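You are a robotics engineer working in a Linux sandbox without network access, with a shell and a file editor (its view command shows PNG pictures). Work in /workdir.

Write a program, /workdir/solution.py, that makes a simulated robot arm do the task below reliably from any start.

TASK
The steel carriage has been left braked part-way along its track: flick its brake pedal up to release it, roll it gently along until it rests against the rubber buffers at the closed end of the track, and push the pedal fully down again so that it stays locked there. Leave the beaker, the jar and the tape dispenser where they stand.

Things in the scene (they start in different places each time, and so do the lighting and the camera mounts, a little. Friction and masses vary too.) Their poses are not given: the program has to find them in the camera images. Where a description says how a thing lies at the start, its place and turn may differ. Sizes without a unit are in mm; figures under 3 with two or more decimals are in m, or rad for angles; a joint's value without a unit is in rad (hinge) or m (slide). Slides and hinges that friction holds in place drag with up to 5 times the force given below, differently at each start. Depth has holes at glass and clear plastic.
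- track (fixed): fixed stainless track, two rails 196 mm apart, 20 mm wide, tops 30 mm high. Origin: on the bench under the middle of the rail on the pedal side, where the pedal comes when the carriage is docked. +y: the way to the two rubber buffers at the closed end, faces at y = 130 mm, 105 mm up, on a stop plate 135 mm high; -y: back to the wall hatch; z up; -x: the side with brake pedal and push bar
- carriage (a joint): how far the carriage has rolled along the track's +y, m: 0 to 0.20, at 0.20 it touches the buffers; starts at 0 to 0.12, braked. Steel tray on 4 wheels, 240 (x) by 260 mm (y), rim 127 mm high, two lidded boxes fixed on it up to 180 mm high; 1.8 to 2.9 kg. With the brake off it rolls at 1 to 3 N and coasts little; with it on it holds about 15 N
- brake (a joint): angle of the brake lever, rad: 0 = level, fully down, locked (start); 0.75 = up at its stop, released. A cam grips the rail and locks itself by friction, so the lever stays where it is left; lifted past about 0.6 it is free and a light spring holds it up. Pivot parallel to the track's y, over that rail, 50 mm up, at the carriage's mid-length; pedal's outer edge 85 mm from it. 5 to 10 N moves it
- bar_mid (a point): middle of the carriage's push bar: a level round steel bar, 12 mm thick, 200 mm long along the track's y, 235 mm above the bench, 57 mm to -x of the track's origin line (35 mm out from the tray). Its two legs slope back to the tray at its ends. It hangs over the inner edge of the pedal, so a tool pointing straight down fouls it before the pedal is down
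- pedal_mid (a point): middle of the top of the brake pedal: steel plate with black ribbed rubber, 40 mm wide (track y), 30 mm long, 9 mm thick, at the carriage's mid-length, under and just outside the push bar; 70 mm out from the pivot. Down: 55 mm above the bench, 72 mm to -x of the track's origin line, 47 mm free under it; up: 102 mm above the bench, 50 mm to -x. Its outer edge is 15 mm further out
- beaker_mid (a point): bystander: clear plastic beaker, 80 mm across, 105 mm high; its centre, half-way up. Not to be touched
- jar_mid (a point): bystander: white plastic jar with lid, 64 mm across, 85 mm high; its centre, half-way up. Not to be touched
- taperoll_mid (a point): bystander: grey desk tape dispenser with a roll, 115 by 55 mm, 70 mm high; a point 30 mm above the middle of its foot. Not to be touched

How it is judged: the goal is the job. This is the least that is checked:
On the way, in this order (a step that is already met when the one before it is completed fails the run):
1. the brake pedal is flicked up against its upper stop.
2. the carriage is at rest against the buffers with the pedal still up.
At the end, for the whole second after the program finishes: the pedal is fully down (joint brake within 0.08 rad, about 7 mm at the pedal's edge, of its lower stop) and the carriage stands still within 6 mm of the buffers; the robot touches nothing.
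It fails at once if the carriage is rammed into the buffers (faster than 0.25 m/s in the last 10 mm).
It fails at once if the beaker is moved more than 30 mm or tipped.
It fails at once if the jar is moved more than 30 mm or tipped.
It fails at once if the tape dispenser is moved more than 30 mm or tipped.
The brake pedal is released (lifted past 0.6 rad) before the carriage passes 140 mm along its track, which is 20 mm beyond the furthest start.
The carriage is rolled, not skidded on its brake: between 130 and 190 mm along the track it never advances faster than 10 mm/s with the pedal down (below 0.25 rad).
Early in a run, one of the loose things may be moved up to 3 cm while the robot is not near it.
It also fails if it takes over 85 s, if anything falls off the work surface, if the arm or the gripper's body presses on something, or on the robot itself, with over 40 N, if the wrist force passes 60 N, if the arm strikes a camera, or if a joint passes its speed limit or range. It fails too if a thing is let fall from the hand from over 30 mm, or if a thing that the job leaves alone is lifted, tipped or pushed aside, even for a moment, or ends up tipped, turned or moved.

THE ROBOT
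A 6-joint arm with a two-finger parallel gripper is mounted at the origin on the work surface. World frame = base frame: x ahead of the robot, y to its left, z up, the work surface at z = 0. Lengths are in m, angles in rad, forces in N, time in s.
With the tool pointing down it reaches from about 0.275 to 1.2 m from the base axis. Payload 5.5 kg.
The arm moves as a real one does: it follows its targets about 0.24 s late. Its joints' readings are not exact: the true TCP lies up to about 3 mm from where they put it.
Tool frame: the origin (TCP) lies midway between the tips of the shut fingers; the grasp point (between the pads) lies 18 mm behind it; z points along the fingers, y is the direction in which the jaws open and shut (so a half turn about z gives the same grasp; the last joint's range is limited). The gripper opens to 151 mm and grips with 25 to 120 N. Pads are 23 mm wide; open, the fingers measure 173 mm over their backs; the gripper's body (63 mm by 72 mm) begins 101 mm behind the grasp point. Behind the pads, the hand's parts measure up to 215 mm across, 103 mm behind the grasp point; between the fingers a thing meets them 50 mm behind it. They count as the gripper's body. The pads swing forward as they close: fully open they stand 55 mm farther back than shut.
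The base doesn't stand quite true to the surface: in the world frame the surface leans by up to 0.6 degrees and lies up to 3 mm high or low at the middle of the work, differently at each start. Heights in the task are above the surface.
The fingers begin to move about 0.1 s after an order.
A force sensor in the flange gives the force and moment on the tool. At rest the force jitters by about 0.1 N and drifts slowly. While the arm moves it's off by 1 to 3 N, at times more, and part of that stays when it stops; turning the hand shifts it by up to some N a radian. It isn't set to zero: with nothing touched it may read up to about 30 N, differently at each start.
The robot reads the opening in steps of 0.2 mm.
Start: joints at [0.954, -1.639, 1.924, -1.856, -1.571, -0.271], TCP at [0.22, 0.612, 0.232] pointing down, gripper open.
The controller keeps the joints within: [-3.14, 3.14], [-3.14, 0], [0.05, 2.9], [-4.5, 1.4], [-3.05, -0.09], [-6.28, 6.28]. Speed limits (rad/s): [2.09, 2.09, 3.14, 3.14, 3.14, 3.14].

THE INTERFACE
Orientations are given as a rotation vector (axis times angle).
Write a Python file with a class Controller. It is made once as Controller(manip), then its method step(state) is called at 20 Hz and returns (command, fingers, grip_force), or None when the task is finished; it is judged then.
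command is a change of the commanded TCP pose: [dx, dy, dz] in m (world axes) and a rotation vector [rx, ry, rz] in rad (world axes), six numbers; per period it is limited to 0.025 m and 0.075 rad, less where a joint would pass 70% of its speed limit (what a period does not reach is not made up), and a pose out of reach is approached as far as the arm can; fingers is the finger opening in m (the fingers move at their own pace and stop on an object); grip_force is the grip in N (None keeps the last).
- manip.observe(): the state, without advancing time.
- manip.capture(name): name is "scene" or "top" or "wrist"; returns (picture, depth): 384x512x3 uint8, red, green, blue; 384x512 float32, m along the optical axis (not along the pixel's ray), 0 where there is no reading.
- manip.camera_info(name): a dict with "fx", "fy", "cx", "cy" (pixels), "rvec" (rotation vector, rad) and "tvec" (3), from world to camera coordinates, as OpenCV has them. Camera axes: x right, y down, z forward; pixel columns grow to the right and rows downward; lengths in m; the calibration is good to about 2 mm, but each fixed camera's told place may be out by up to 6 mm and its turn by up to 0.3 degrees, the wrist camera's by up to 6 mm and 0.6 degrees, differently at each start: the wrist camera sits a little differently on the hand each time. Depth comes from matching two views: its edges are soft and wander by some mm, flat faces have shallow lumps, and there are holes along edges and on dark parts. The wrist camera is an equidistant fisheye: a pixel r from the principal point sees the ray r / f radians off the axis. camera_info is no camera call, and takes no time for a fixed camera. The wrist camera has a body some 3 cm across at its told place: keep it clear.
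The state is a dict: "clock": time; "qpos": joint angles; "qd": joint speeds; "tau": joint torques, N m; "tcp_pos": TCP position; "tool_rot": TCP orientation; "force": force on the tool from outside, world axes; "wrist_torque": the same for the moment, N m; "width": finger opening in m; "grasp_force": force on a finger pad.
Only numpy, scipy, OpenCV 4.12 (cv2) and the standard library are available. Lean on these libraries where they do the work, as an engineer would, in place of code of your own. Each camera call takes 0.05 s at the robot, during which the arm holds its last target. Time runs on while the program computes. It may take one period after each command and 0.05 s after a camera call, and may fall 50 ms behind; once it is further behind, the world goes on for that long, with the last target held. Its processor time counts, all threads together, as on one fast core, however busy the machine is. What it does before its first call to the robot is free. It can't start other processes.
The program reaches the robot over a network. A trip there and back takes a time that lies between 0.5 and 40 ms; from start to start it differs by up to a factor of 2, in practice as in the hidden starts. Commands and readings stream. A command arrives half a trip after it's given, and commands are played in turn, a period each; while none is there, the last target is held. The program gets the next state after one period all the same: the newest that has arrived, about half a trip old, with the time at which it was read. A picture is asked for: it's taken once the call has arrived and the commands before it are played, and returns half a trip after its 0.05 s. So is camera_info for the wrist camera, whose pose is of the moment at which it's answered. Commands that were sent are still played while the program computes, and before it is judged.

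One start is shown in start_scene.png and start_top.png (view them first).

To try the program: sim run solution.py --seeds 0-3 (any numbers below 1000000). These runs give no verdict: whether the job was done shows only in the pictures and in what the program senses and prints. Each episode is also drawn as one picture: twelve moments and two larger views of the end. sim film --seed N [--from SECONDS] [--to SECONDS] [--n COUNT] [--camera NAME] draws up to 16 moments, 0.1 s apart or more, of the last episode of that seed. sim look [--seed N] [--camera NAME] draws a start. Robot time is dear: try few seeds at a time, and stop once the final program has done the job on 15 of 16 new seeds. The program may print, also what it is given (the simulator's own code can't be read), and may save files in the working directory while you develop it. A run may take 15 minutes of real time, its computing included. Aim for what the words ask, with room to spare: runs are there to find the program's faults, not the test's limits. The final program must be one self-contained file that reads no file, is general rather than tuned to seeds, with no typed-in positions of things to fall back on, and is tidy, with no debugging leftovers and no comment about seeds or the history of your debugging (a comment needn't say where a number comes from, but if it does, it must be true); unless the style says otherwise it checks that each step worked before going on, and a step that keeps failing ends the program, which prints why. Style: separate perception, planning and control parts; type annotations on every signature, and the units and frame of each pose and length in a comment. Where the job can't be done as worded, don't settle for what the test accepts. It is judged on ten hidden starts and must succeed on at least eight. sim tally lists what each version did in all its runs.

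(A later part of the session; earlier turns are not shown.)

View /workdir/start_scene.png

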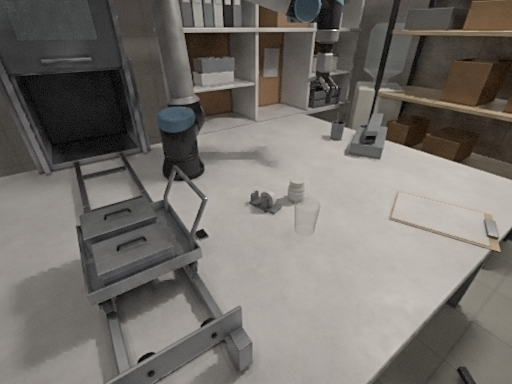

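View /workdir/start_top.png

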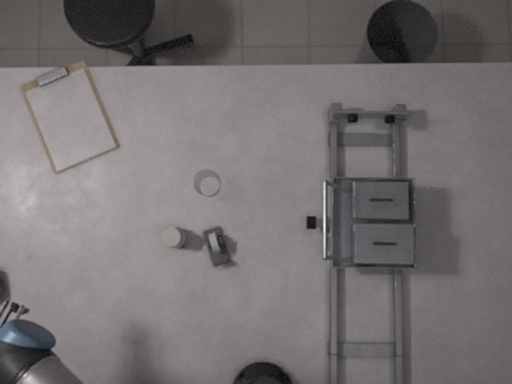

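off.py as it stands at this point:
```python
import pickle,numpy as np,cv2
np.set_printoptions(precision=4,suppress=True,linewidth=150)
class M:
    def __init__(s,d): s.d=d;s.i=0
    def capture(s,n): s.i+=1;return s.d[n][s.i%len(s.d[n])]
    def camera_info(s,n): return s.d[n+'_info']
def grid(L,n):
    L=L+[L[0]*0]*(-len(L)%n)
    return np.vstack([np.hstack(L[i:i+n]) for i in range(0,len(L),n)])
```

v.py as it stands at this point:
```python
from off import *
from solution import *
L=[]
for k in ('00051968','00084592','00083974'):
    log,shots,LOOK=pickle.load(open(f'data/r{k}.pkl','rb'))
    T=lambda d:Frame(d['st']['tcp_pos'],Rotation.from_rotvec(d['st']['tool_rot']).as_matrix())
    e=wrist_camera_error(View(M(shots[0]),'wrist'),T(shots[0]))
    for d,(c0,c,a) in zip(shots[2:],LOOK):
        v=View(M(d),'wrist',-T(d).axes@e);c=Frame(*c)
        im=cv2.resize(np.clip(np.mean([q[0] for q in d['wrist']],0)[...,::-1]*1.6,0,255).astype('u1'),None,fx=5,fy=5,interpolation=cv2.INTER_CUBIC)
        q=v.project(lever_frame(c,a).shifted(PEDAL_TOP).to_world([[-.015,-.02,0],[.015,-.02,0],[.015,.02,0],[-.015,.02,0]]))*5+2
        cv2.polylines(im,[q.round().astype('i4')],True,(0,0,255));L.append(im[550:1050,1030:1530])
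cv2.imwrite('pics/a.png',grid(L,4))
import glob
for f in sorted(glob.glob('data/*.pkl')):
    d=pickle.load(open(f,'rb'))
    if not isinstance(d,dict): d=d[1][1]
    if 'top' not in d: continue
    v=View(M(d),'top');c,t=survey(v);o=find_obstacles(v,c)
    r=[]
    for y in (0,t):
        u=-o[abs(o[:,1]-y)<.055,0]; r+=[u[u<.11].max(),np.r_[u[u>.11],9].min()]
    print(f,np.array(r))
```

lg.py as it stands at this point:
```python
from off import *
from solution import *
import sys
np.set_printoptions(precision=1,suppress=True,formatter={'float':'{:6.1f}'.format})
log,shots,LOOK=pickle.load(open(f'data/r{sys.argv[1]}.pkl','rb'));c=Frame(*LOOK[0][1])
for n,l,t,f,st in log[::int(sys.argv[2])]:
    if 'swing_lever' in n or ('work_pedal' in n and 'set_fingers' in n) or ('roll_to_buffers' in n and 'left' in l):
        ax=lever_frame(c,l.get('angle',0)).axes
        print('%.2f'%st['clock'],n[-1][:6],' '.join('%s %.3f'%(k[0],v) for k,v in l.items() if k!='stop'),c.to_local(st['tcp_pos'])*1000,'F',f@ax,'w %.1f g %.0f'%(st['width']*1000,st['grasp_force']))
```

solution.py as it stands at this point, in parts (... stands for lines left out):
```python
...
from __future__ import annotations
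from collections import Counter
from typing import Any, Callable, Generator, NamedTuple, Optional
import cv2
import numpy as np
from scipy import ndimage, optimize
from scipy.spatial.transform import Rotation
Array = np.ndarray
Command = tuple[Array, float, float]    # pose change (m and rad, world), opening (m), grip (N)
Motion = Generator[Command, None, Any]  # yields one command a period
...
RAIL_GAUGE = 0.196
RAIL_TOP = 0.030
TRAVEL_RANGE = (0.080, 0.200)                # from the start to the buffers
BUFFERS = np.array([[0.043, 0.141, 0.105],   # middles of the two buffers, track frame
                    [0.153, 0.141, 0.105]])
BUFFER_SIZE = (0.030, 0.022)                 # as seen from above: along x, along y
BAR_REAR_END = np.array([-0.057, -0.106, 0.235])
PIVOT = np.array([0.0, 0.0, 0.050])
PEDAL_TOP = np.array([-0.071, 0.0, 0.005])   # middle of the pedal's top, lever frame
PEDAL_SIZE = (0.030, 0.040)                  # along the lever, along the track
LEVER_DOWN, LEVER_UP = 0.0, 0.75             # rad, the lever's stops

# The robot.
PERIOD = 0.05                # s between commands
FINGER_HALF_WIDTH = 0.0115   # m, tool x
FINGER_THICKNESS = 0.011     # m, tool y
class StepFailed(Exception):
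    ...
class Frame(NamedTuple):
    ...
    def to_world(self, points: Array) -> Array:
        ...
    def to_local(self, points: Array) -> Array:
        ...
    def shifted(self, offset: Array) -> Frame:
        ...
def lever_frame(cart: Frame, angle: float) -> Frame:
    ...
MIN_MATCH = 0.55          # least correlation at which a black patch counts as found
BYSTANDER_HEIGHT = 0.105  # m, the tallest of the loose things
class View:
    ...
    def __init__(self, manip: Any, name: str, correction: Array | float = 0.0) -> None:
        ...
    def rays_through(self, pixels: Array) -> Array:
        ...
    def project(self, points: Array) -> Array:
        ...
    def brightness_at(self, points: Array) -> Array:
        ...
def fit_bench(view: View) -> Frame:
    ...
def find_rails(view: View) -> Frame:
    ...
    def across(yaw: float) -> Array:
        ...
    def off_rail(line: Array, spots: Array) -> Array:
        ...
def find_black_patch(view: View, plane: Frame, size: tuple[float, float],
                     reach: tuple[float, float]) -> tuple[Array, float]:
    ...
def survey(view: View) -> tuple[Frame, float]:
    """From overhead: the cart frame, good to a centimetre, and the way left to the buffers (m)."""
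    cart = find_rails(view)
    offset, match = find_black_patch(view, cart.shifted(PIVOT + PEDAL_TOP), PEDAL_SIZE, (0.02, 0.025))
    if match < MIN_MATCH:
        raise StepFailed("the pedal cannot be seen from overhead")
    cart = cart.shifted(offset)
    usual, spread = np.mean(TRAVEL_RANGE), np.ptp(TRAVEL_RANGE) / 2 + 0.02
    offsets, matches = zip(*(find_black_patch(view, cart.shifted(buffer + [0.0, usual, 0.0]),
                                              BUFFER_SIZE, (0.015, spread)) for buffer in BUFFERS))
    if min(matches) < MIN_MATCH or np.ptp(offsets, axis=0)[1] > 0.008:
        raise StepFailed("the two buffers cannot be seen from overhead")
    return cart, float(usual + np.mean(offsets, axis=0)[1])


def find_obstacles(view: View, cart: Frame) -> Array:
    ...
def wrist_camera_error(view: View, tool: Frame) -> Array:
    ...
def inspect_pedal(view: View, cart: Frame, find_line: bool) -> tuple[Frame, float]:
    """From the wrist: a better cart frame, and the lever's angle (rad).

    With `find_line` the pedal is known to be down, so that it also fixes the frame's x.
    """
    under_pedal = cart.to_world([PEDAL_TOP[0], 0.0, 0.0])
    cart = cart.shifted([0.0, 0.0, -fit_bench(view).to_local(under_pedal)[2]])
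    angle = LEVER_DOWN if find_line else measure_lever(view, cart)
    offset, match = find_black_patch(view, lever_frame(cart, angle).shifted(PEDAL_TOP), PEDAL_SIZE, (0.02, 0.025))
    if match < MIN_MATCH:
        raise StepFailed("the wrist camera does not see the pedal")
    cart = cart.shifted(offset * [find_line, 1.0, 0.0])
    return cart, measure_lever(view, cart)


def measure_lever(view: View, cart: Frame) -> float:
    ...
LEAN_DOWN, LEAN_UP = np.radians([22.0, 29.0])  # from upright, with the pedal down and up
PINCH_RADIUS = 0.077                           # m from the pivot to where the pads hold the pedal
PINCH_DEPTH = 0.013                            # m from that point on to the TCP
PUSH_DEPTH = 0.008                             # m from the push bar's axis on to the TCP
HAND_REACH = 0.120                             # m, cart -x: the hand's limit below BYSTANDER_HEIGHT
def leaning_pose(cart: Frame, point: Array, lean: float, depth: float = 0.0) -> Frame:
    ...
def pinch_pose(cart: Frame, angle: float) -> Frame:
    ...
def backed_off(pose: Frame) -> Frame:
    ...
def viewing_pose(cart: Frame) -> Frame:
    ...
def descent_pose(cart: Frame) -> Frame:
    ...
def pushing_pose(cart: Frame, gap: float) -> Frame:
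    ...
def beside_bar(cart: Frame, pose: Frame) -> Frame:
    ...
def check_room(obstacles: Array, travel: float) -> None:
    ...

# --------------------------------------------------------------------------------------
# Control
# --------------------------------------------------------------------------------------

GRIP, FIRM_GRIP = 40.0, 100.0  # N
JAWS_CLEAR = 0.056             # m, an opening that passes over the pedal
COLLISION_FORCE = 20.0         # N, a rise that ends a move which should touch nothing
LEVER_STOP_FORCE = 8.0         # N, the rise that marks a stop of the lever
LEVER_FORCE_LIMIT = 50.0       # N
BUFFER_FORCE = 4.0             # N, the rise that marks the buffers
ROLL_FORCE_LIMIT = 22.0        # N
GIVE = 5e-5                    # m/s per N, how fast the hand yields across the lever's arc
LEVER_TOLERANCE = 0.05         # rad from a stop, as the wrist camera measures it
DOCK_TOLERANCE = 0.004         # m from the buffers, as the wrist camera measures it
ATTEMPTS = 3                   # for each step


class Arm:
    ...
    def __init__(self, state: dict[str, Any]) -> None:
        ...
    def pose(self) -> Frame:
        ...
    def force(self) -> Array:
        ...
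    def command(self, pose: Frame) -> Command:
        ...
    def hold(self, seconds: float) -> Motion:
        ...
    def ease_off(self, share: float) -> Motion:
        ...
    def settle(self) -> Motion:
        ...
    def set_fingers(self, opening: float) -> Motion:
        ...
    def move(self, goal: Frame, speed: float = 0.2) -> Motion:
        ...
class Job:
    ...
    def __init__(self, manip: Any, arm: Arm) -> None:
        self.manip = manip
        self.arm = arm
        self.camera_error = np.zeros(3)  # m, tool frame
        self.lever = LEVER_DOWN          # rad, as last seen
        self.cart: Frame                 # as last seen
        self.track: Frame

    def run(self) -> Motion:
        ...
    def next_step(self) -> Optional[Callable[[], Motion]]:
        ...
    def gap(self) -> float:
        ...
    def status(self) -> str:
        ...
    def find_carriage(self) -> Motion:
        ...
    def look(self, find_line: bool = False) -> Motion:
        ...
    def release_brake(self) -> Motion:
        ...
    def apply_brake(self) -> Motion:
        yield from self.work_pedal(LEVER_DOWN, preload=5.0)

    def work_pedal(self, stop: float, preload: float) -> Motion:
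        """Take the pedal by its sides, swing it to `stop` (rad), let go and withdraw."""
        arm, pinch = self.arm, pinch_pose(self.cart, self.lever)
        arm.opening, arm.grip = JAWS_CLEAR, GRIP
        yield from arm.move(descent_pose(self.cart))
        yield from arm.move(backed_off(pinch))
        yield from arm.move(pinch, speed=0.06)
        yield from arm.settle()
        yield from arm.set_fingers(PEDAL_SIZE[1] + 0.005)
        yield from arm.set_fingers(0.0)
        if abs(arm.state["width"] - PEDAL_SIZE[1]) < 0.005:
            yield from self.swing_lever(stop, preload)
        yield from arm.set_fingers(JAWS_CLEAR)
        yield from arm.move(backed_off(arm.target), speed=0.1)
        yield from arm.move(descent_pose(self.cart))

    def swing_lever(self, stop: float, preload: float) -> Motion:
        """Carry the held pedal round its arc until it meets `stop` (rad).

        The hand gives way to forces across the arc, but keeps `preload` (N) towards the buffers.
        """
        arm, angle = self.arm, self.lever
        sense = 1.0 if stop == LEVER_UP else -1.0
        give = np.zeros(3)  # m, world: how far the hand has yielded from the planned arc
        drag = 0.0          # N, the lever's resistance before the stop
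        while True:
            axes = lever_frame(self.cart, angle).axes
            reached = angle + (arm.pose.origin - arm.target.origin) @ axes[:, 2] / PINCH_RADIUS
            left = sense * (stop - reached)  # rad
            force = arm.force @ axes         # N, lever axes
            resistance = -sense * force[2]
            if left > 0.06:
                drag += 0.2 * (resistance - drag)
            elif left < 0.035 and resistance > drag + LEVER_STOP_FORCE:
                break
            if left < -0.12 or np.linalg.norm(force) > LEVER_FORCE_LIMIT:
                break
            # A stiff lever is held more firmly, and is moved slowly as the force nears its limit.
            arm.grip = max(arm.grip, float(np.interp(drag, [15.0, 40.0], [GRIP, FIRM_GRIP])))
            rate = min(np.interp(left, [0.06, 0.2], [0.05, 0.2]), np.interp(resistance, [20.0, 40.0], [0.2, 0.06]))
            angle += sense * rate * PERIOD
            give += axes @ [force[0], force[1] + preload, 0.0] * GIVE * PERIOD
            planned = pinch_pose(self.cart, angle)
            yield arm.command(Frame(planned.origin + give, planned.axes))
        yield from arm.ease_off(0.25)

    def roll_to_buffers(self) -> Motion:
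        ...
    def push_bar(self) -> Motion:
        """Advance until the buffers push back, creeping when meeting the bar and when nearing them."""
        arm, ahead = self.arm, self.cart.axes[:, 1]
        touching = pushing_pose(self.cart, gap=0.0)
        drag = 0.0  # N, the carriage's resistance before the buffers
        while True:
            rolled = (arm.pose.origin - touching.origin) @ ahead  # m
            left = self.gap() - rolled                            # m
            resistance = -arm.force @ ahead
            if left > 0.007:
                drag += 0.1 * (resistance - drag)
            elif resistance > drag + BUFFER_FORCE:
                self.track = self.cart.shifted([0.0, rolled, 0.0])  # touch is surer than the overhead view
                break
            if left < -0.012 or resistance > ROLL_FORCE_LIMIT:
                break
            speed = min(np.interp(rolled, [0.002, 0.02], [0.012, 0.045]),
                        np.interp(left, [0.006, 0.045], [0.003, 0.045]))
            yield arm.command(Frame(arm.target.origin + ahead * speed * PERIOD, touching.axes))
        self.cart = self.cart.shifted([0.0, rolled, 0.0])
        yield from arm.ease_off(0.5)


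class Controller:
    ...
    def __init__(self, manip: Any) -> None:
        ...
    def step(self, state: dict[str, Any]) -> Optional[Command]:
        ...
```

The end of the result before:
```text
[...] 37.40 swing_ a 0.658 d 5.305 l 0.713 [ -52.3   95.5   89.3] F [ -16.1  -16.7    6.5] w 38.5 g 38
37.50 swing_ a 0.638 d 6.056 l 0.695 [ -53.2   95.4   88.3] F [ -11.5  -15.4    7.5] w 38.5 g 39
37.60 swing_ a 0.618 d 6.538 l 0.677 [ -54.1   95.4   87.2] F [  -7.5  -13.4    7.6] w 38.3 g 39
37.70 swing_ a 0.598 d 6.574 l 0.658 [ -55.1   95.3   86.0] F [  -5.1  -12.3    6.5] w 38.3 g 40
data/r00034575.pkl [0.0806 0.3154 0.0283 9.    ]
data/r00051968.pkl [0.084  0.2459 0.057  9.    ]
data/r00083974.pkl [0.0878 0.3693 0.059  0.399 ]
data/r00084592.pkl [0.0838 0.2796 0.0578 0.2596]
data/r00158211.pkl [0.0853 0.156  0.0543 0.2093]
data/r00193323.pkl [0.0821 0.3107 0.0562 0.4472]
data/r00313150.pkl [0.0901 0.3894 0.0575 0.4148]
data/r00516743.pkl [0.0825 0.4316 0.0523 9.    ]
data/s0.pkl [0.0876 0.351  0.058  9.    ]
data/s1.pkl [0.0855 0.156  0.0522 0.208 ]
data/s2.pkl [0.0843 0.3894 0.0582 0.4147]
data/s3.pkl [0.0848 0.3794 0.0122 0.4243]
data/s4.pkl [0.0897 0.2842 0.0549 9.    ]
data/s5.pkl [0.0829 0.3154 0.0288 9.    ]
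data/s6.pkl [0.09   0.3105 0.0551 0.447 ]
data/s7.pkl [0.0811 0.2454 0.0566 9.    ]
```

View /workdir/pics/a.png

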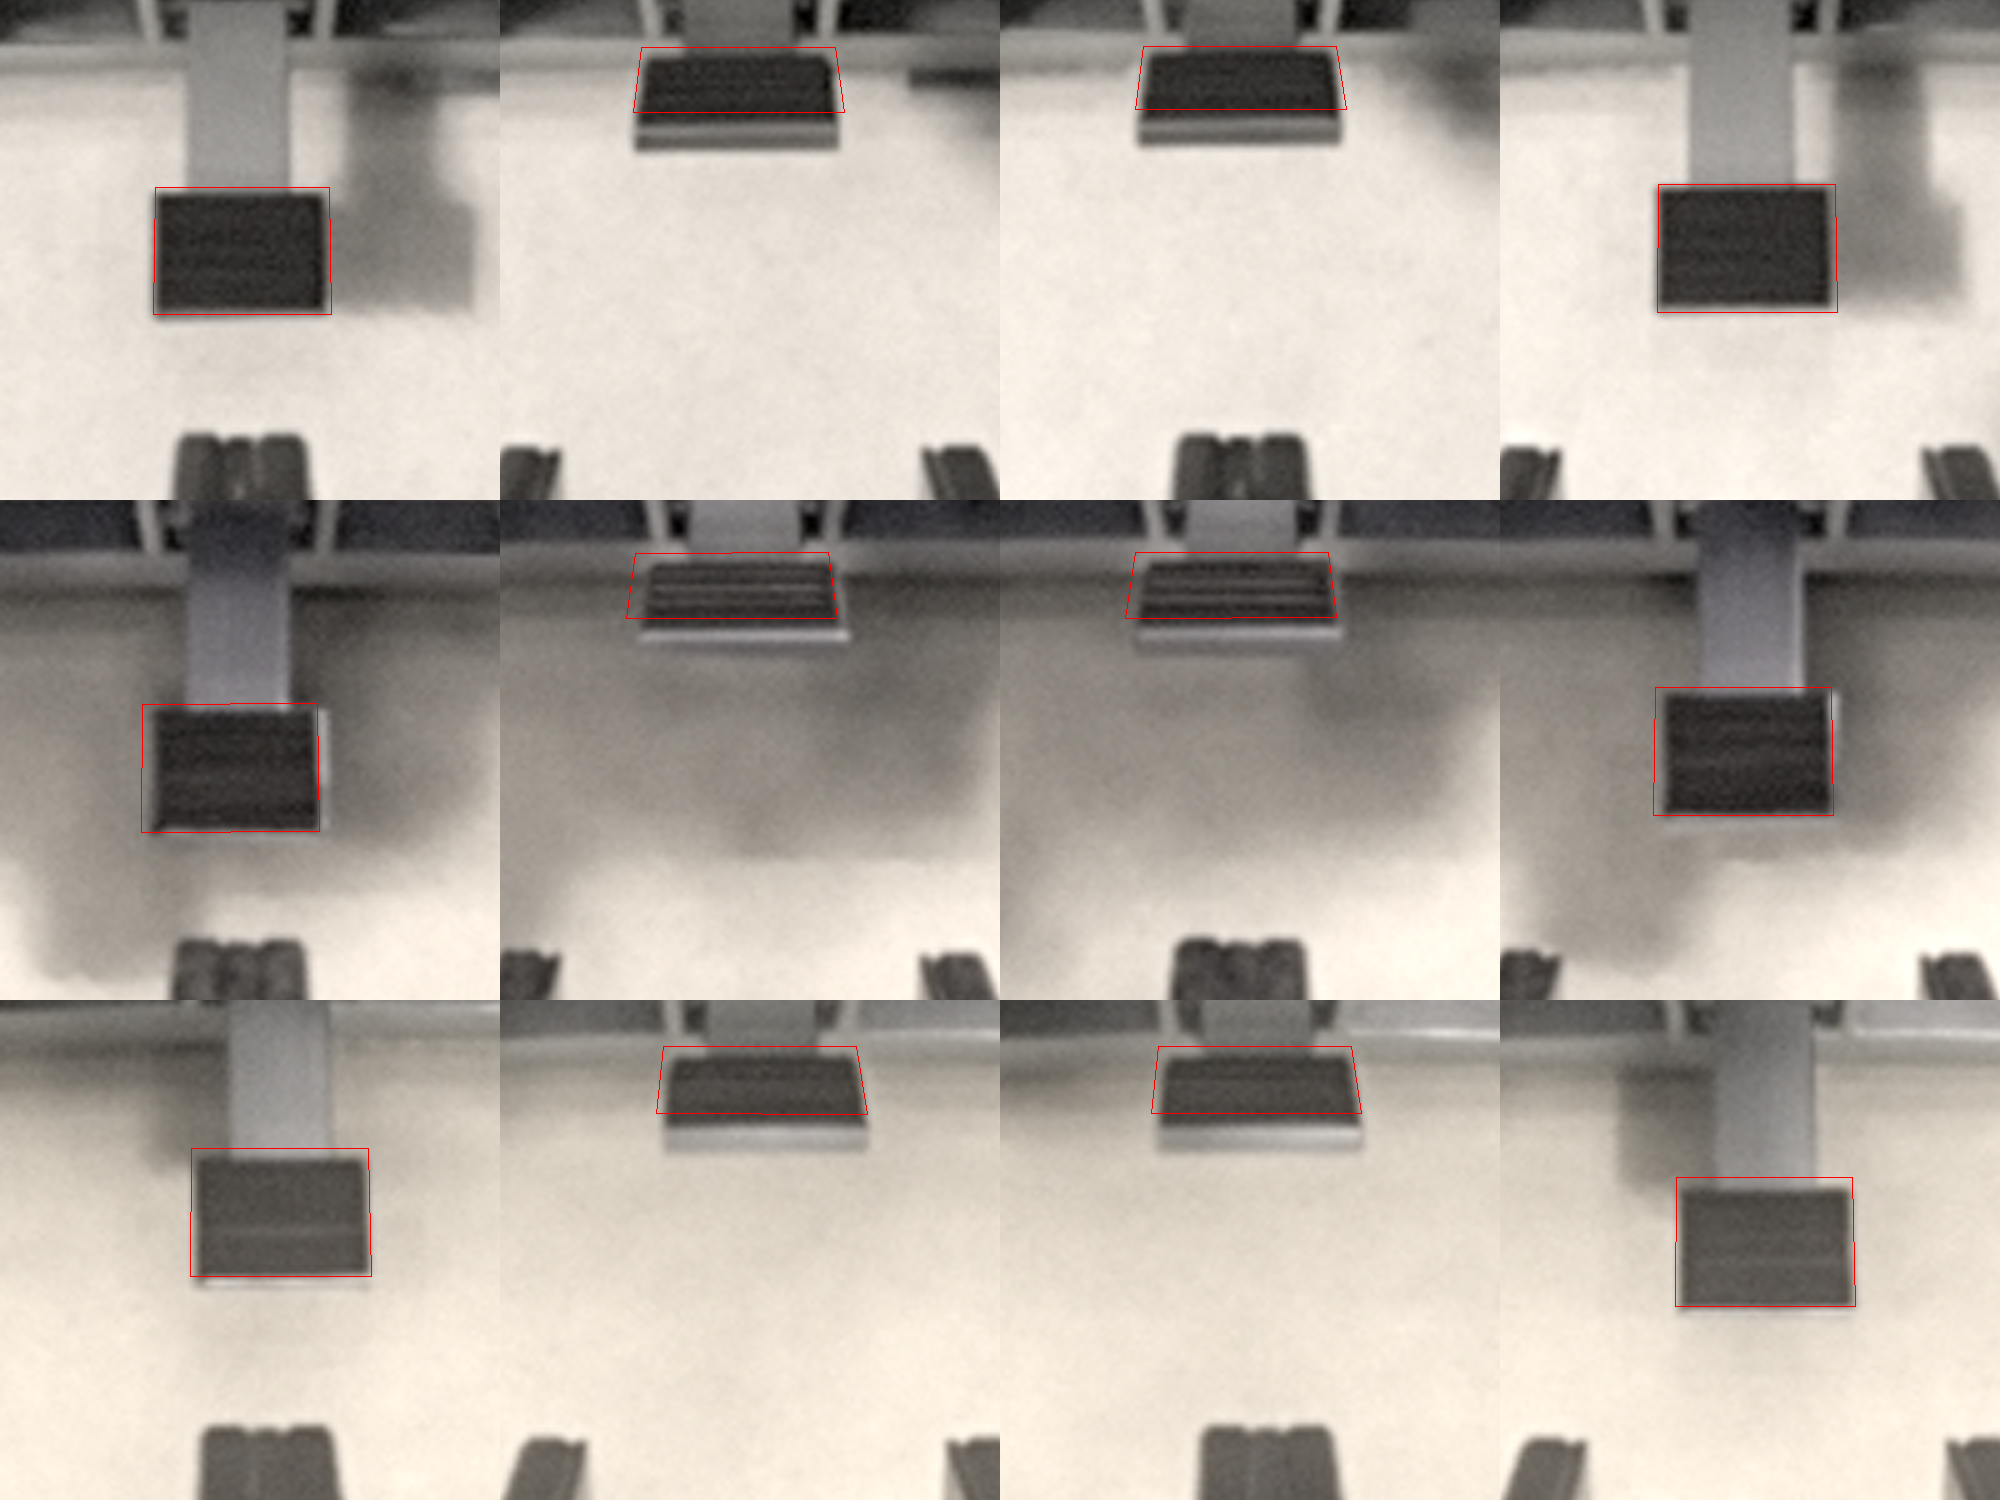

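```bash
cd /workdir; python3 - <<'E'
s=open('solution.py').read()
def rep(a,b,n=1):
    global s
    assert s.count(a)==n,a
    s=s.replace(a,b)
rep('PEDAL_SIZE = (0.030, 0.040)                  # along the lever, along the track','PEDAL_WIDTH = 0.040\nTREAD_SIZE = (0.028, 0.037)                  # the pedal\'s black rubber: along the lever, along y')
rep('PEDAL_SIZE, (0.02','TREAD_SIZE, (0.02',2)
rep('''        yield from arm.set_fingers(PEDAL_SIZE[1] + 0.005)
        yield from arm.set_fingers(0.0)
        if abs(arm.state["width"] - PEDAL_SIZE[1]) < 0.005:
            yield from self.swing_lever(stop, preload)
''','''        yield from self.close_on_pedal()
        if abs(arm.state["width"] - PEDAL_WIDTH) < 0.005:
            yield from self.swing_lever(stop, preload)
        else:
            print("The fingers missed the pedal.")
''')
rep('''    def swing_lever(''','''    def close_on_pedal(self) -> Motion:
        """Close the last millimetres slowly, the hand giving way so that it centres on the pedal."""
        arm = self.arm
        yield from arm.set_fingers(PEDAL_WIDTH + 0.004)
        while arm.opening > PEDAL_WIDTH - 0.003:
            arm.opening -= CLOSING_SPEED * PERIOD
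            yield arm.command(Frame(arm.target.origin + arm.force * GIVE * PERIOD, arm.target.axes))
        yield from arm.set_fingers(0.0)

    def swing_lever(''')
rep('''        give = np.zeros(3)  # m, world: how far the hand has yielded from the planned arc
        drag = 0.0          # N''','''        give = arm.target.origin - pinch_pose(self.cart, angle).origin  # m, world: yielded from the arc
        drag = 0.0  # N''')
rep("GIVE = 5e-5                    # m/s per N, how fast the hand yields across the lever's arc","GIVE = 8e-5                    # m/s per N, how fast the hand yields while it is on the pedal")
rep("COLLISION_FORCE = 20","CLOSING_SPEED = 0.003          # m/s, of the opening as the pads meet the pedal\nCOLLISION_FORCE = 20")
rep('if left > 0.06:','if left > 0.08:');rep('left < 0.035 and','left < 0.05 and');rep('[0.06, 0.2], [0.05, 0.2]','[0.08, 0.22], [0.05, 0.2]')
rep('preload=5.0','preload=self.rolling_drag + BUFFER_FORCE')
rep('''        self.cart: Frame                 # as last seen
        self.track: Frame
''','''        self.rolling_drag = 0.0          # N, the carriage's resistance short of the buffers
        self.cart: Frame                 # in the world, as last seen
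        self.track: Frame                # in the world
''')
rep("        drag = 0.0  # N, the carriage's resistance before the buffers\n","")
rep('drag += 0.1 * (resistance - drag)','self.rolling_drag += 0.1 * (resistance - self.rolling_drag)')
rep('resistance > drag + BUFFER_FORCE','resistance > self.rolling_drag + BUFFER_FORCE')
open('solution.py','w').write(s)
E
cat > v.py <<'E'
from off import *
from solution import *
import glob
for f in sorted(glob.glob('data/r*.pkl')):
    log,shots,LOOK=pickle.load(open(f,'rb'))
    if 'top' not in shots[1]: continue
    T=lambda d:Frame(d['st']['tcp_pos'],Rotation.from_rotvec(d['st']['tool_rot']).as_matrix())
    e=wrist_camera_error(View(M(shots[0]),'wrist'),T(shots[0]));R=[]
    survey(View(M(shots[1]),'top'))
    for i,(d,(c0,c,a)) in enumerate(zip(shots[2:],LOOK)):
        R.append(inspect_pedal(View(M(d),'wrist',-T(d).axes@e),Frame(*c0),i==0))
    print(f,np.array([Frame(*l[1]).to_local(r[0].origin)[1]*1000 for l,r in zip(LOOK,R)]),round(R[2][0].to_local(R[3][0].origin)[1]*1000,1),np.array([r[1] for r in R]))
E
python3 v.py; cat solution.py tail.py > dev.py;  sim run dev.py --seeds 7-8; sed -i "s/'swing_lever' in n or/'swing_lever' in n or 'close_on_pedal' in n or/" lg.py; python3 lg.py 00084592 4 | tail -50; sed -n '/^# Planning/,$p' solution.py
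```

```text
data/r00034575.pkl [ 0.  -0.5 -0.   0. ] 0.0 [0.0175 0.7528 0.76   0.0219]
data/r00051968.pkl [ 0.   0.  -0.   0.5] -1.5 [0.0196 0.7609 0.772  0.021 ]
data/r00083974.pkl [ 0.  -0.5 -0.5  0. ] -1.0 [0.0151 0.7373 0.738  0.0176]
data/r00084592.pkl [-1.  -1.5 -1.  -0.5] -0.5 [0.0134 0.756  0.7578 0.0271]
data/r00158211.pkl [-0.5 -0.5  0.   0. ] -1.0 [0.0114 0.7509 0.7555 0.0225]
data/r00193323.pkl [ 0.  -0.5  0.  -0.5] -1.0 [0.0193 0.761  0.77   0.0224]
data/r00313150.pkl [ 0.  -0.5 -0.  -0. ] -0.5 [0.0183 0.7477 0.756  0.0272]
data/r00516743.pkl [-0.   0.   0.5  0. ] -0.5 [0.0117 0.7529 0.7609 0.0108]
seed 7: stopped at 52.38 s: the program stopped with an error, or used up its computing time (52.38 s, 0.18 s of it while the program computed)
  peaks (forces smoothed over 0.04 s; joint_speed as a share of its limit): {'wrist_N': 25.58, 'joint_speed': 0.21}
  printed:
    Traceback (most recent call last):
      File "/workdir/dev.py", line 595, in step
        if L: print(nm,'drag %.1f left %.4f maxF %.1f endF %.1f'%(L[-1][1]['drag'],L[-1][1]['left'],max(np.linalg.norm(l[3]) for l in L),np.linalg.norm(L[-1][3])))
                                                                  ~~~~~~~~^^^^^^^^
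    KeyError: 'drag'
    cam [-1.1 -2.  -3.5]
    look [-0.  -1.  -2.7] 0.02 match 0.93
    look [-0.   1.   0.3] 0.76 match 0.88
    After release_brake: lever at 0.760 rad, carriage 164.0 mm from the buffers.
    look [ 0.  -0.5 -0.7] 0.774 match 0.85
    After roll_to_buffers: lever at 0.774 rad, carriage 0.5 mm from the buffers.
    look [-0.  -2.   0.2] 0.028 match 0.93
    After apply_brake: lever at 0.028 rad, carriage 2.5 mm from the buffers.
    Done: the carriage is locked at the buffers.
    00051968
    release_brake drag 6.6 left -0.0079 maxF 17.9 endF 16.8
seed 8: stopped at 50.79 s: the program stopped with an error, or used up its computing time (50.79 s, 0.21 s of it while the program computed)
  peaks (forces smoothed over 0.04 s; joint_speed as a share of its limit): {'wrist_N': 25.18, 'joint_speed': 0.2}
  printed:
    Traceback (most recent call last):
      File "/workdir/dev.py", line 595, in step
        if L: print(nm,'drag %.1f left %.4f maxF %.1f endF %.1f'%(L[-1][1]['drag'],L[-1][1]['left'],max(np.linalg.norm(l[3]) for l in L),np.linalg.norm(L[-1][3])))
                                                                  ~~~~~~~~^^^^^^^^
    KeyError: 'drag'
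    cam [-1.9 -1.8 -3.7]
    look [-2.   1.5 -2.5] 0.015 match 0.91
    look [0.  0.5 0.3] 0.749 match 0.79
    After release_brake: lever at 0.749 rad, carriage 93.7 mm from the buffers.
    look [ 0.   0.5 -0.1] 0.755 match 0.87
    After roll_to_buffers: lever at 0.755 rad, carriage -0.5 mm from the buffers.
    look [-0.  -0.5  0.1] 0.038 match 0.92
    After apply_brake: lever at 0.038 rad, carriage -0.0 mm from the buffers.
    Done: the carriage is locked at the buffers.
    00084592
    release_brake drag 6.7 left 0.0001 maxF 17.7 endF 16.8
seed 7 drawn, picture: /workdir/pics/film_22_7.png
seed 8 drawn, picture: /workdir/pics/film_22_8.png
2 run
31.76 push_b l -0.001 [ -52.6  -21.5  228.4] F [   4.9   -7.9    2.9] w -0.0 g 4
31.96 hold l -0.001 [ -52.6  -21.3  228.3] F [   3.0  -14.3    6.5] w 0.0 g 7
32.16 hold l -0.001 [ -52.5  -21.4  228.3] F [   2.5  -13.2    5.9] w 0.0 g 6
32.36 hold l -0.001 [ -52.5  -21.4  228.3] F [   1.8  -12.2    5.8] w 0.0 g 6
39.17 hold  [ -49.8   96.1   91.7] F [  -0.4    0.0   -0.1] w 56.0 g 0
39.38 hold  [ -49.8   96.1   91.6] F [  -0.2    0.0   -0.2] w 44.1 g 0
39.58 close_  [ -49.8   96.1   91.6] F [  -0.3   -0.2   -0.2] w 44.1 g 0
39.77 close_  [ -49.8   96.1   91.6] F [  -0.3    0.2   -0.2] w 43.5 g 0
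39.98 close_  [ -49.8   96.1   91.6] F [  -0.1    0.0   -0.3] w 43.1 g 0
40.17 close_  [ -49.8   96.1   91.6] F [  -0.2   -0.0   -0.2] w 42.4 g 0
40.38 close_  [ -49.8   96.1   91.6] F [  -0.2   -0.2   -0.1] w 41.8 g 0
40.58 close_  [ -49.8   96.0   91.6] F [  -0.5   -0.8    0.5] w 41.2 g 0
40.77 close_  [ -49.8   95.9   91.5] F [  -1.8   -3.4    2.9] w 40.6 g 2
40.98 close_  [ -49.9   95.7   91.5] F [  -3.0   -5.3    3.9] w 40.1 g 3
41.17 close_  [ -49.9   95.6   91.5] F [  -3.8   -5.6    4.5] w 39.7 g 9
41.38 close_  [ -50.0   95.6   91.6] F [  -3.9   -4.8    3.5] w 39.3 g 18
41.58 close_  [ -50.1   95.6   91.7] F [  -3.6   -4.0    3.1] w 38.9 g 26
41.77 close_  [ -50.1   95.6   91.8] F [  -3.4   -3.8    2.7] w 38.5 g 34
41.98 hold  [ -50.1   95.5   91.9] F [  -2.9   -2.8    2.0] w 38.3 g 40
42.17 hold  [ -50.1   95.5   91.9] F [  -2.0   -2.3    1.4] w 38.3 g 40
42.38 swing_ a 0.725 d 0.044 l 0.755 [ -50.2   95.5   91.9] F [  -2.4   -2.8    0.6] w 38.3 g 40
42.58 swing_ a 0.685 d 1.591 l 0.740 [ -51.0   95.6   91.0] F [  -3.6   -4.3    4.0] w 38.3 g 40
42.77 swing_ a 0.645 d 4.377 l 0.710 [ -52.5   95.7   89.2] F [  -4.5   -6.4    6.7] w 38.3 g 40
42.98 swing_ a 0.605 d 5.480 l 0.671 [ -54.5   95.7   86.8] F [  -1.3   -5.7    6.4] w 38.3 g 40
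43.17 swing_ a 0.565 d 6.304 l 0.631 [ -56.4   95.7   84.3] F [  -1.3   -6.5    7.4] w 38.3 g 40
43.38 swing_ a 0.525 d 6.587 l 0.591 [ -58.2   95.7   81.8] F [  -0.6   -7.0    7.1] w 38.3 g 40
43.58 swing_ a 0.485 d 6.881 l 0.551 [ -59.9   95.8   79.1] F [  -1.5   -7.7    7.0] w 38.3 g 40
43.77 swing_ a 0.445 d 7.690 l 0.511 [ -61.6   95.8   76.5] F [  -1.3   -7.9    8.3] w 38.3 g 40
43.98 swing_ a 0.405 d 8.388 l 0.471 [ -63.0   95.8   73.7] F [  -1.5   -9.0    8.6] w 38.3 g 40
44.17 swing_ a 0.365 d 8.050 l 0.430 [ -64.5   95.8   70.8] F [  -2.1   -9.6    9.4] w 38.3 g 41
44.38 swing_ a 0.325 d 7.265 l 0.389 [ -65.8   95.8   67.9] F [   0.1   -8.6    7.4] w 38.3 g 41
44.58 swing_ a 0.285 d 7.448 l 0.348 [ -66.9   95.9   65.0] F [   1.2   -8.3    7.1] w 38.3 g 40
44.77 swing_ a 0.245 d 7.397 l 0.308 [ -68.0   95.9   62.0] F [   3.1   -6.9    7.0] w 38.3 g 40
44.98 swing_ a 0.205 d 6.854 l 0.267 [ -68.9   95.9   59.0] F [   3.9   -7.9    6.5] w 38.3 g 40
45.17 swing_ a 0.165 d 6.513 l 0.226 [ -69.7   95.9   55.9] F [   3.0   -7.8    6.4] w 38.3 g 40
45.38 swing_ a 0.129 d 6.163 l 0.186 [ -70.4   95.9   52.8] F [   3.3   -8.2    5.5] w 38.3 g 40
45.58 swing_ a 0.102 d 6.219 l 0.148 [ -70.9   95.9   49.9] F [   2.7   -8.8    6.6] w 38.3 g 40
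45.77 swing_ a 0.082 d 6.884 l 0.116 [ -71.2   95.9   47.5] F [   1.0  -10.6    7.7] w 38.3 g 40
45.98 swing_ a 0.067 d 7.450 l 0.093 [ -71.4   95.9   45.7] F [   2.9   -8.5    7.2] w 38.3 g 40
46.17 swing_ a 0.057 d 7.011 l 0.075 [ -71.6   95.9   44.4] F [   3.2   -8.0    6.4] w 38.3 g 40
46.38 swing_ a 0.047 d 7.011 l 0.063 [ -71.6   95.9   43.4] F [   0.5  -10.4    8.4] w 38.3 g 41
46.58 swing_ a 0.037 d 7.011 l 0.052 [ -71.6   95.9   42.6] F [   1.5   -9.8    7.9] w 38.3 g 40
46.77 swing_ a 0.027 d 7.011 l 0.041 [ -71.7   95.9   41.7] F [   2.3   -8.9    7.6] w 38.3 g 40
46.98 swing_ a 0.017 d 7.011 l 0.031 [ -71.7   95.9   41.0] F [   1.2  -10.2    7.4] w 38.3 g 40
47.17 swing_ a 0.007 d 7.011 l 0.022 [ -71.7   96.0   40.2] F [   0.4  -10.9   11.1] w 38.3 g 41
47.38 hold a 0.004 d 7.011 l 0.018 [ -71.7   96.1   39.7] F [  -3.2  -15.3   17.7] w 38.3 g 42
47.58 hold a 0.004 d 7.011 l 0.018 [ -71.7   96.0   39.6] F [  -3.2  -14.6   18.2] w 38.3 g 42
47.77 hold a 0.004 d 7.011 l 0.018 [ -71.7   96.0   39.6] F [  -4.0  -15.8   19.6] w 38.3 g 42
47.98 hold  [ -71.7   96.0   39.6] F [  -4.6  -15.8   20.0] w 38.3 g 42
48.17 hold  [ -72.1   96.4   39.2] F [  -0.3    0.7    0.5] w 52.6 g 0
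# Planning
# --------------------------------------------------------------------------------------
# The jaws always open along the track. They take the pedal by its sides, which lets the hand
# stay nearly upright: it leans out just enough to pass the push bar, and so keeps away from
# the things on the bench. All poses are tool frames in the world.

LEAN_DOWN, LEAN_UP = np.radians([22.0, 29.0])  # from upright, with the pedal down and up
PINCH_RADIUS = 0.077                           # m from the pivot to where the pads hold the pedal
PINCH_DEPTH = 0.013                            # m from that point on to the TCP
PUSH_DEPTH = 0.008                             # m from the push bar's axis on to the TCP
HAND_REACH = 0.120                             # m, cart -x: the hand's limit below BYSTANDER_HEIGHT


def leaning_pose(cart: Frame, point: Array, lean: float, depth: float = 0.0) -> Frame:
    """The tool leaning out by `lean` (rad), its TCP `depth` (m) beyond `point` (m, world)."""
    sin, cos = np.sin(lean), np.cos(lean)
    axes = cart.axes @ np.array([[cos, 0.0, sin], [0.0, -1.0, 0.0], [sin, 0.0, -cos]])
    return Frame(point, axes).shifted([0.0, 0.0, depth])


def pinch_pose(cart: Frame, angle: float) -> Frame:
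    """Holding the pedal at lever `angle` (rad)."""
    point = lever_frame(cart, angle).to_world([-PINCH_RADIUS, 0.0, 0.0])
    return leaning_pose(cart, point, np.interp(angle, [LEVER_DOWN, LEVER_UP], [LEAN_DOWN, LEAN_UP]), PINCH_DEPTH)


def backed_off(pose: Frame) -> Frame:
    """`pose`, drawn back along the fingers until they are clear of what they held."""
    return pose.shifted([0.0, 0.0, -0.045])


def viewing_pose(cart: Frame) -> Frame:
    """Above the bystanders, the wrist camera seeing the pedal between the bar and the fingers."""
    return leaning_pose(cart, cart.to_world([-0.135, 0.0, 0.140]), LEAN_UP)


def descent_pose(cart: Frame) -> Frame:
    """Over the pedal: the hand comes in to here before it sinks below the bystanders' tops."""
    return leaning_pose(cart, cart.to_world([-0.095, 0.0, 0.135]), LEAN_UP)


def pushing_pose(cart: Frame, gap: float) -> Frame:
    """The back of a shut finger `gap` (m) behind the push bar's rear end."""
    return leaning_pose(cart, cart.to_world(BAR_REAR_END - [0.0, FINGER_THICKNESS + gap, 0.0]), LEAN_UP, PUSH_DEPTH)


def beside_bar(cart: Frame, pose: Frame) -> Frame:
    """`pose`, moved out from the push bar's line so that the hand can pass along it."""
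    return Frame(pose.origin - 0.07 * cart.axes[:, 0], pose.axes)


def check_room(obstacles: Array, travel: float) -> None:
    """Refuse if `obstacles` (m, cart frame) are in the hand's way, here or `travel` (m) further on."""
    outward = -obstacles[:, 0]
    near = obstacles[(outward > HAND_REACH - 0.012) & (outward < HAND_REACH)]
    if any(np.sum(np.abs(near[:, 1] - y) < 0.055) > 8 for y in (0.0, travel)):
        raise StepFailed("something stands too near the pedal for the hand to pass")


# --------------------------------------------------------------------------------------
# Control
# --------------------------------------------------------------------------------------

GRIP, FIRM_GRIP = 40.0, 100.0  # N
JAWS_CLEAR = 0.056             # m, an opening that passes over the pedal
CLOSING_SPEED = 0.003          # m/s, of the opening as the pads meet the pedal
COLLISION_FORCE = 20.0         # N, a rise that ends a move which should touch nothing
LEVER_STOP_FORCE = 8.0         # N, the rise that marks a stop of the lever
LEVER_FORCE_LIMIT = 50.0       # N
BUFFER_FORCE = 4.0             # N, the rise that marks the buffers
ROLL_FORCE_LIMIT = 22.0        # N
GIVE = 8e-5                    # m/s per N, how fast the hand yields while it is on the pedal
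LEVER_TOLERANCE = 0.05         # rad from a stop, as the wrist camera measures it
DOCK_TOLERANCE = 0.004         # m from the buffers, as the wrist camera measures it
ATTEMPTS = 3                   # for each step


class Arm:
    """Keeps the commanded pose, and turns wanted poses into commands."""

    def __init__(self, state: dict[str, Any]) -> None:
        self.state = state
        self.target = self.pose
        self.opening = 0.0  # m
        self.grip = GRIP    # N
        self.force_zero = state["force"]  # N, world axes

    @property
    def pose(self) -> Frame:
        """The measured tool frame."""
        return Frame(self.state["tcp_pos"], Rotation.from_rotvec(self.state["tool_rot"]).as_matrix())

    @property
    def force(self) -> Array:
        """The force on the tool (N, world axes), less what it was at the last tare."""
        return self.state["force"] - self.force_zero

    def command(self, pose: Frame) -> Command:
        turn = Rotation.from_matrix(pose.axes @ self.target.axes.T).as_rotvec()
        change = np.concatenate([pose.origin - self.target.origin, turn])
        self.target = pose
        return change, self.opening, self.grip

    def hold(self, seconds: float) -> Motion:
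        for _ in range(round(seconds / PERIOD)):
            yield self.command(self.target)

    def ease_off(self, share: float) -> Motion:
        """Give up a `share` of the target's lead on the arm, and with it of any push, then rest."""
        lead = self.target.origin - self.pose.origin
        for _ in range(2):
            yield self.command(Frame(self.target.origin - share * lead / 2, self.target.axes))
        yield from self.hold(0.6)

    def settle(self) -> Motion:
        """Let the arm catch up with its target, and tare the force. It must touch nothing."""
        yield from self.hold(0.5)
        if np.linalg.norm(self.pose.origin - self.target.origin) > 0.004:
            raise StepFailed("the arm does not reach the pose it was sent to")
        self.force_zero = self.state["force"]

    def set_fingers(self, opening: float) -> Motion:
        """Order an `opening` (m) and wait until the fingers have stopped."""
        self.opening = opening
        yield from self.hold(0.25)
        for _ in range(20):
            width = self.state["width"]
            yield from self.hold(0.15)
            if abs(self.state["width"] - width) < 0.0003:
                return

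    def move(self, goal: Frame, speed: float = 0.2) -> Motion:
        """Move straight through free space, easing in and out, at up to `speed` (m/s) and 1 rad/s."""
        start, load = self.target, np.linalg.norm(self.force)
        shift = goal.origin - start.origin
        turn = Rotation.from_matrix(goal.axes @ start.axes.T)
        seconds = max(np.pi / 2 * max(np.linalg.norm(shift) / speed, turn.magnitude()), 0.5)
        for phase in np.linspace(0.0, np.pi, round(seconds / PERIOD) + 1)[1:]:
            share = (1.0 - np.cos(phase)) / 2
            yield self.command(Frame(start.origin + share * shift, (turn ** share).as_matrix() @ start.axes))
            if np.linalg.norm(self.force) > load + COLLISION_FORCE:
                raise StepFailed("the hand met something on a path that should be free")


class Job:
    """The steps of the task. Each is checked with the wrist camera, and repeated if need be."""

    def __init__(self, manip: Any, arm: Arm) -> None:
        self.manip = manip
        self.arm = arm
        self.camera_error = np.zeros(3)  # m, tool frame
        self.lever = LEVER_DOWN          # rad, as last seen
        self.rolling_drag = 0.0          # N, the carriage's resistance short of the buffers
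        self.cart: Frame                 # in the world, as last seen
        self.track: Frame                # in the world

    def run(self) -> Motion:
        attempts: Counter[str] = Counter()
        try:
            yield from self.find_carriage()
            while step := self.next_step():
                attempts[step.__name__] += 1
                if attempts[step.__name__] > ATTEMPTS:
                    raise StepFailed(f"{step.__name__} failed {ATTEMPTS} times ({self.status()})")
                yield from step()
                yield from self.look()
                print(f"After {step.__name__}: {self.status()}.")
            print("Done: the carriage is locked at the buffers.")
        except StepFailed as failure:
            print(f"Stopped: {failure}.")
            yield from self.arm.ease_off(1.0)

    def next_step(self) -> Optional[Callable[[], Motion]]:
        """The step that the last look calls for; None once the job is done."""
        if self.gap() > DOCK_TOLERANCE:
            return self.roll_to_buffers if self.lever > LEVER_UP - LEVER_TOLERANCE else self.release_brake
        return self.apply_brake if self.lever > LEVER_DOWN + LEVER_TOLERANCE else None

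    def gap(self) -> float:
        """The way (m) left to the buffers."""
        return float(-self.track.to_local(self.cart.origin)[1])

    def status(self) -> str:
        return f"lever at {self.lever:.3f} rad, carriage {1000 * self.gap():.1f} mm from the buffers"

    def find_carriage(self) -> Motion:
        """Calibrate the wrist camera, then find the carriage from overhead and from close by."""
        yield from self.arm.set_fingers(0.0)
        self.camera_error = wrist_camera_error(View(self.manip, "wrist"), self.arm.pose)
        overhead = View(self.manip, "top")
        self.cart, travel = survey(overhead)
        check_room(find_obstacles(overhead, self.cart), travel)
        above = viewing_pose(self.cart.shifted([-0.03, 0.0, 0.09]))
        yield from self.arm.move(above, speed=0.35)
        yield from self.look(find_line=True)
        self.track = self.cart.shifted([0.0, travel, 0.0])

    def look(self, find_line: bool = False) -> Motion:
        """Update the cart frame and the lever's angle from the viewing pose."""
        yield from self.arm.move(viewing_pose(self.cart))
        yield from self.arm.settle()
        view = View(self.manip, "wrist", -self.arm.pose.axes @ self.camera_error)
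        self.cart, self.lever = inspect_pedal(view, self.cart, find_line)

    def release_brake(self) -> Motion:
        yield from self.work_pedal(LEVER_UP, preload=0.0)

    def apply_brake(self) -> Motion:
        yield from self.work_pedal(LEVER_DOWN, preload=self.rolling_drag + BUFFER_FORCE)

    def work_pedal(self, stop: float, preload: float) -> Motion:
        """Take the pedal by its sides, swing it to `stop` (rad), let go and withdraw."""
        arm, pinch = self.arm, pinch_pose(self.cart, self.lever)
        arm.opening, arm.grip = JAWS_CLEAR, GRIP
        yield from arm.move(descent_pose(self.cart))
        yield from arm.move(backed_off(pinch))
        yield from arm.move(pinch, speed=0.06)
        yield from arm.settle()
        yield from self.close_on_pedal()
        if abs(arm.state["width"] - PEDAL_WIDTH) < 0.005:
            yield from self.swing_lever(stop, preload)
        else:
            print("The fingers missed the pedal.")
        yield from arm.set_fingers(JAWS_CLEAR)
        yield from arm.move(backed_off(arm.target), speed=0.1)
        yield from arm.move(descent_pose(self.cart))

    def close_on_pedal(self) -> Motion:
        """Close the last millimetres slowly, the hand giving way so that it centres on the pedal."""
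        arm = self.arm
        yield from arm.set_fingers(PEDAL_WIDTH + 0.004)
        while arm.opening > PEDAL_WIDTH - 0.003:
            arm.opening -= CLOSING_SPEED * PERIOD
            yield arm.command(Frame(arm.target.origin + arm.force * GIVE * PERIOD, arm.target.axes))
        yield from arm.set_fingers(0.0)

    def swing_lever(self, stop: float, preload: float) -> Motion:
        """Carry the held pedal round its arc until it meets `stop` (rad).

        The hand gives way to forces across the arc, but keeps `preload` (N) towards the buffers.
        """
        arm, angle = self.arm, self.lever
        sense = 1.0 if stop == LEVER_UP else -1.0
        give = arm.target.origin - pinch_pose(self.cart, angle).origin  # m, world: yielded from the arc
        drag = 0.0  # N, the lever's resistance before the stop
        while True:
            axes = lever_frame(self.cart, angle).axes
            reached = angle + (arm.pose.origin - arm.target.origin) @ axes[:, 2] / PINCH_RADIUS
            left = sense * (stop - reached)  # rad
            force = arm.force @ axes         # N, lever axes
            resistance = -sense * force[2]
            if left > 0.08:
                drag += 0.2 * (resistance - drag)
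            elif left < 0.05 and resistance > drag + LEVER_STOP_FORCE:
                break
            if left < -0.12 or np.linalg.norm(force) > LEVER_FORCE_LIMIT:
                break
            # A stiff lever is held more firmly, and is moved slowly as the force nears its limit.
            arm.grip = max(arm.grip, float(np.interp(drag, [15.0, 40.0], [GRIP, FIRM_GRIP])))
            rate = min(np.interp(left, [0.08, 0.22], [0.05, 0.2]), np.interp(resistance, [20.0, 40.0], [0.2, 0.06]))
            angle += sense * rate * PERIOD
            give += axes @ [force[0], force[1] + preload, 0.0] * GIVE * PERIOD
            planned = pinch_pose(self.cart, angle)
            yield arm.command(Frame(planned.origin + give, planned.axes))
        yield from arm.ease_off(0.25)

    def roll_to_buffers(self) -> Motion:
        """Bring the shut fingers behind the push bar, push the carriage home, and withdraw."""
        arm, start = self.arm, pushing_pose(self.cart, gap=0.010)
        arm.opening = 0.0
        yield from arm.move(beside_bar(self.cart, start))
        yield from arm.move(start, speed=0.12)
        yield from arm.settle()
        yield from self.push_bar()
        yield from arm.move(pushing_pose(self.cart, gap=0.012), speed=0.015)
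        yield from arm.move(beside_bar(self.cart, arm.target))

    def push_bar(self) -> Motion:
        """Advance until the buffers push back, creeping when meeting the bar and when nearing them."""
        arm, ahead = self.arm, self.cart.axes[:, 1]
        touching = pushing_pose(self.cart, gap=0.0)
        while True:
            rolled = (arm.pose.origin - touching.origin) @ ahead  # m
            left = self.gap() - rolled                            # m
            resistance = -arm.force @ ahead
            if left > 0.007:
                self.rolling_drag += 0.1 * (resistance - self.rolling_drag)
            elif resistance > self.rolling_drag + BUFFER_FORCE:
                self.track = self.cart.shifted([0.0, rolled, 0.0])  # touch is surer than the overhead view
                break
            if left < -0.012 or resistance > ROLL_FORCE_LIMIT:
                break
            speed = min(np.interp(rolled, [0.002, 0.02], [0.012, 0.045]),
                        np.interp(left, [0.006, 0.045], [0.003, 0.045]))
            yield arm.command(Frame(arm.target.origin + ahead * speed * PERIOD, touching.axes))
        self.cart = self.cart.shifted([0.0, rolled, 0.0])
        yield from arm.ease_off(0.5)


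class Controller:
    """Plays the job, one command a period."""

    def __init__(self, manip: Any) -> None:
        self.arm = Arm(manip.observe())
        self.commands = Job(manip, self.arm).run()

    def step(self, state: dict[str, Any]) -> Optional[Command]:
        self.arm.state = state
        return next(self.commands, None)
```

```bash
cd /workdir; sed -i "s/L\[-1\]\[1\]\['drag'\]/L[-1][1].get('drag',0)/" tail.py; cat > v.py <<'E'
from off import *
from solution import *
import glob
np.set_printoptions(precision=1)
for f in sorted(glob.glob('data/r*.pkl')):
    log,shots,LOOK=pickle.load(open(f,'rb'))
    if 'top' not in shots[1]: continue
    T=lambda d:Frame(d['st']['tcp_pos'],Rotation.from_rotvec(d['st']['tool_rot']).as_matrix())
    e=wrist_camera_error(View(M(shots[0]),'wrist'),T(shots[0]));print(f)
    V=[View(M(d),'wrist',-T(d).axes@e) for d in shots[2:]]
    for i in (0,3):
        v=V[i];x,y,z=Frame(*LOOK[i][1]).to_local(v.points[v.depth>0]).T*1000
        print('  ',np.array([np.median(z[(abs(x+r)<3)&(abs(y)<8)&(z>40)&(z<70)]) for r in (32,38,44,50,62,68,74,80)]),round(LOOK[i][2],3))
    c=Frame(*LOOK[2][1]);out=[]
    for (x0,x1,y0,y1,z) in ((.04,.16,-.14,.0,.175),(-.02,.2,-.5,-.2,.01)):
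        x,y=np.meshgrid(np.arange(x0,x1,.001),np.arange(y0,y1,.001));P=c.to_world(np.stack([x,y,x*0+z],-1))
        w=cv2.findTransformECC(V[2].brightness_at(P),V[3].brightness_at(P),np.eye(2,3,dtype='f4'),cv2.MOTION_TRANSLATION)[1];out.append(round(float(w[1,2]),2))
    print('   y shift during locking: boxes, track',out)
E
python3 v.py 2>&1 | grep -v -i warn
```

```text
data/r00034575.pkl
   [53.4 53.5 53.5 53.5 56.4 56.3 56.3 56.3] 0.017
   [53.6 54.  53.9 53.8 56.7 56.6 56.6 56.7] 0.022
   y shift during locking: boxes, track [-0.33, -0.58]
data/r00051968.pkl
   [53.4 53.3 53.6 53.8 56.4 56.3 56.5 56.4] 0.02
   [53.8 53.8 53.9 54.1 57.1 56.8 57.1 56.8] 0.028
   y shift during locking: boxes, track [0.08, -0.48]
data/r00083974.pkl
   [53.8 53.7 53.6 53.6 56.  55.9 56.1 56.2] 0.015
   [53.6 53.5 53.7 53.7 56.  56.3 56.3 56.3] 0.018
   y shift during locking: boxes, track [-0.59, -1.03]
data/r00084592.pkl
   [53.  53.2 53.4 53.4 55.9 56.1 56.1 56.1] 0.015
   [53.8 54.  54.3 54.5 57.5 57.7 57.8 57.6] 0.038
   y shift during locking: boxes, track [-0.25, -0.34]
data/r00158211.pkl
   [53.3 53.3 53.1 53.  56.2 55.8 55.7 55.9] 0.012
   [53.6 53.5 53.9 53.9 56.4 56.5 56.4 56.4] 0.023
   y shift during locking: boxes, track [-0.42, -0.57]
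data/r00193323.pkl
   [53.1 53.2 53.4 53.5 56.1 56.1 56.2 55.8] 0.019
   [53.3 53.5 53.5 53.8 56.5 56.4 56.6 56.2] 0.023
   y shift during locking: boxes, track [-0.79, -0.61]
data/r00313150.pkl
   [53.4 53.6 53.6 53.8 56.4 56.2 56.3 56.5] 0.018
   [54.  54.  54.1 54.1 57.  56.8 57.  57.1] 0.027
   y shift during locking: boxes, track [-0.27, -0.4]
data/r00516743.pkl
   [53.4 53.2 53.3 53.5 56.1 55.8 56.  55.7] 0.012
   [53.3 53.5 53.4 53.5 55.7 55.7 55.8 55.6] 0.011
   y shift during locking: boxes, track [-0.19, -0.87]
```

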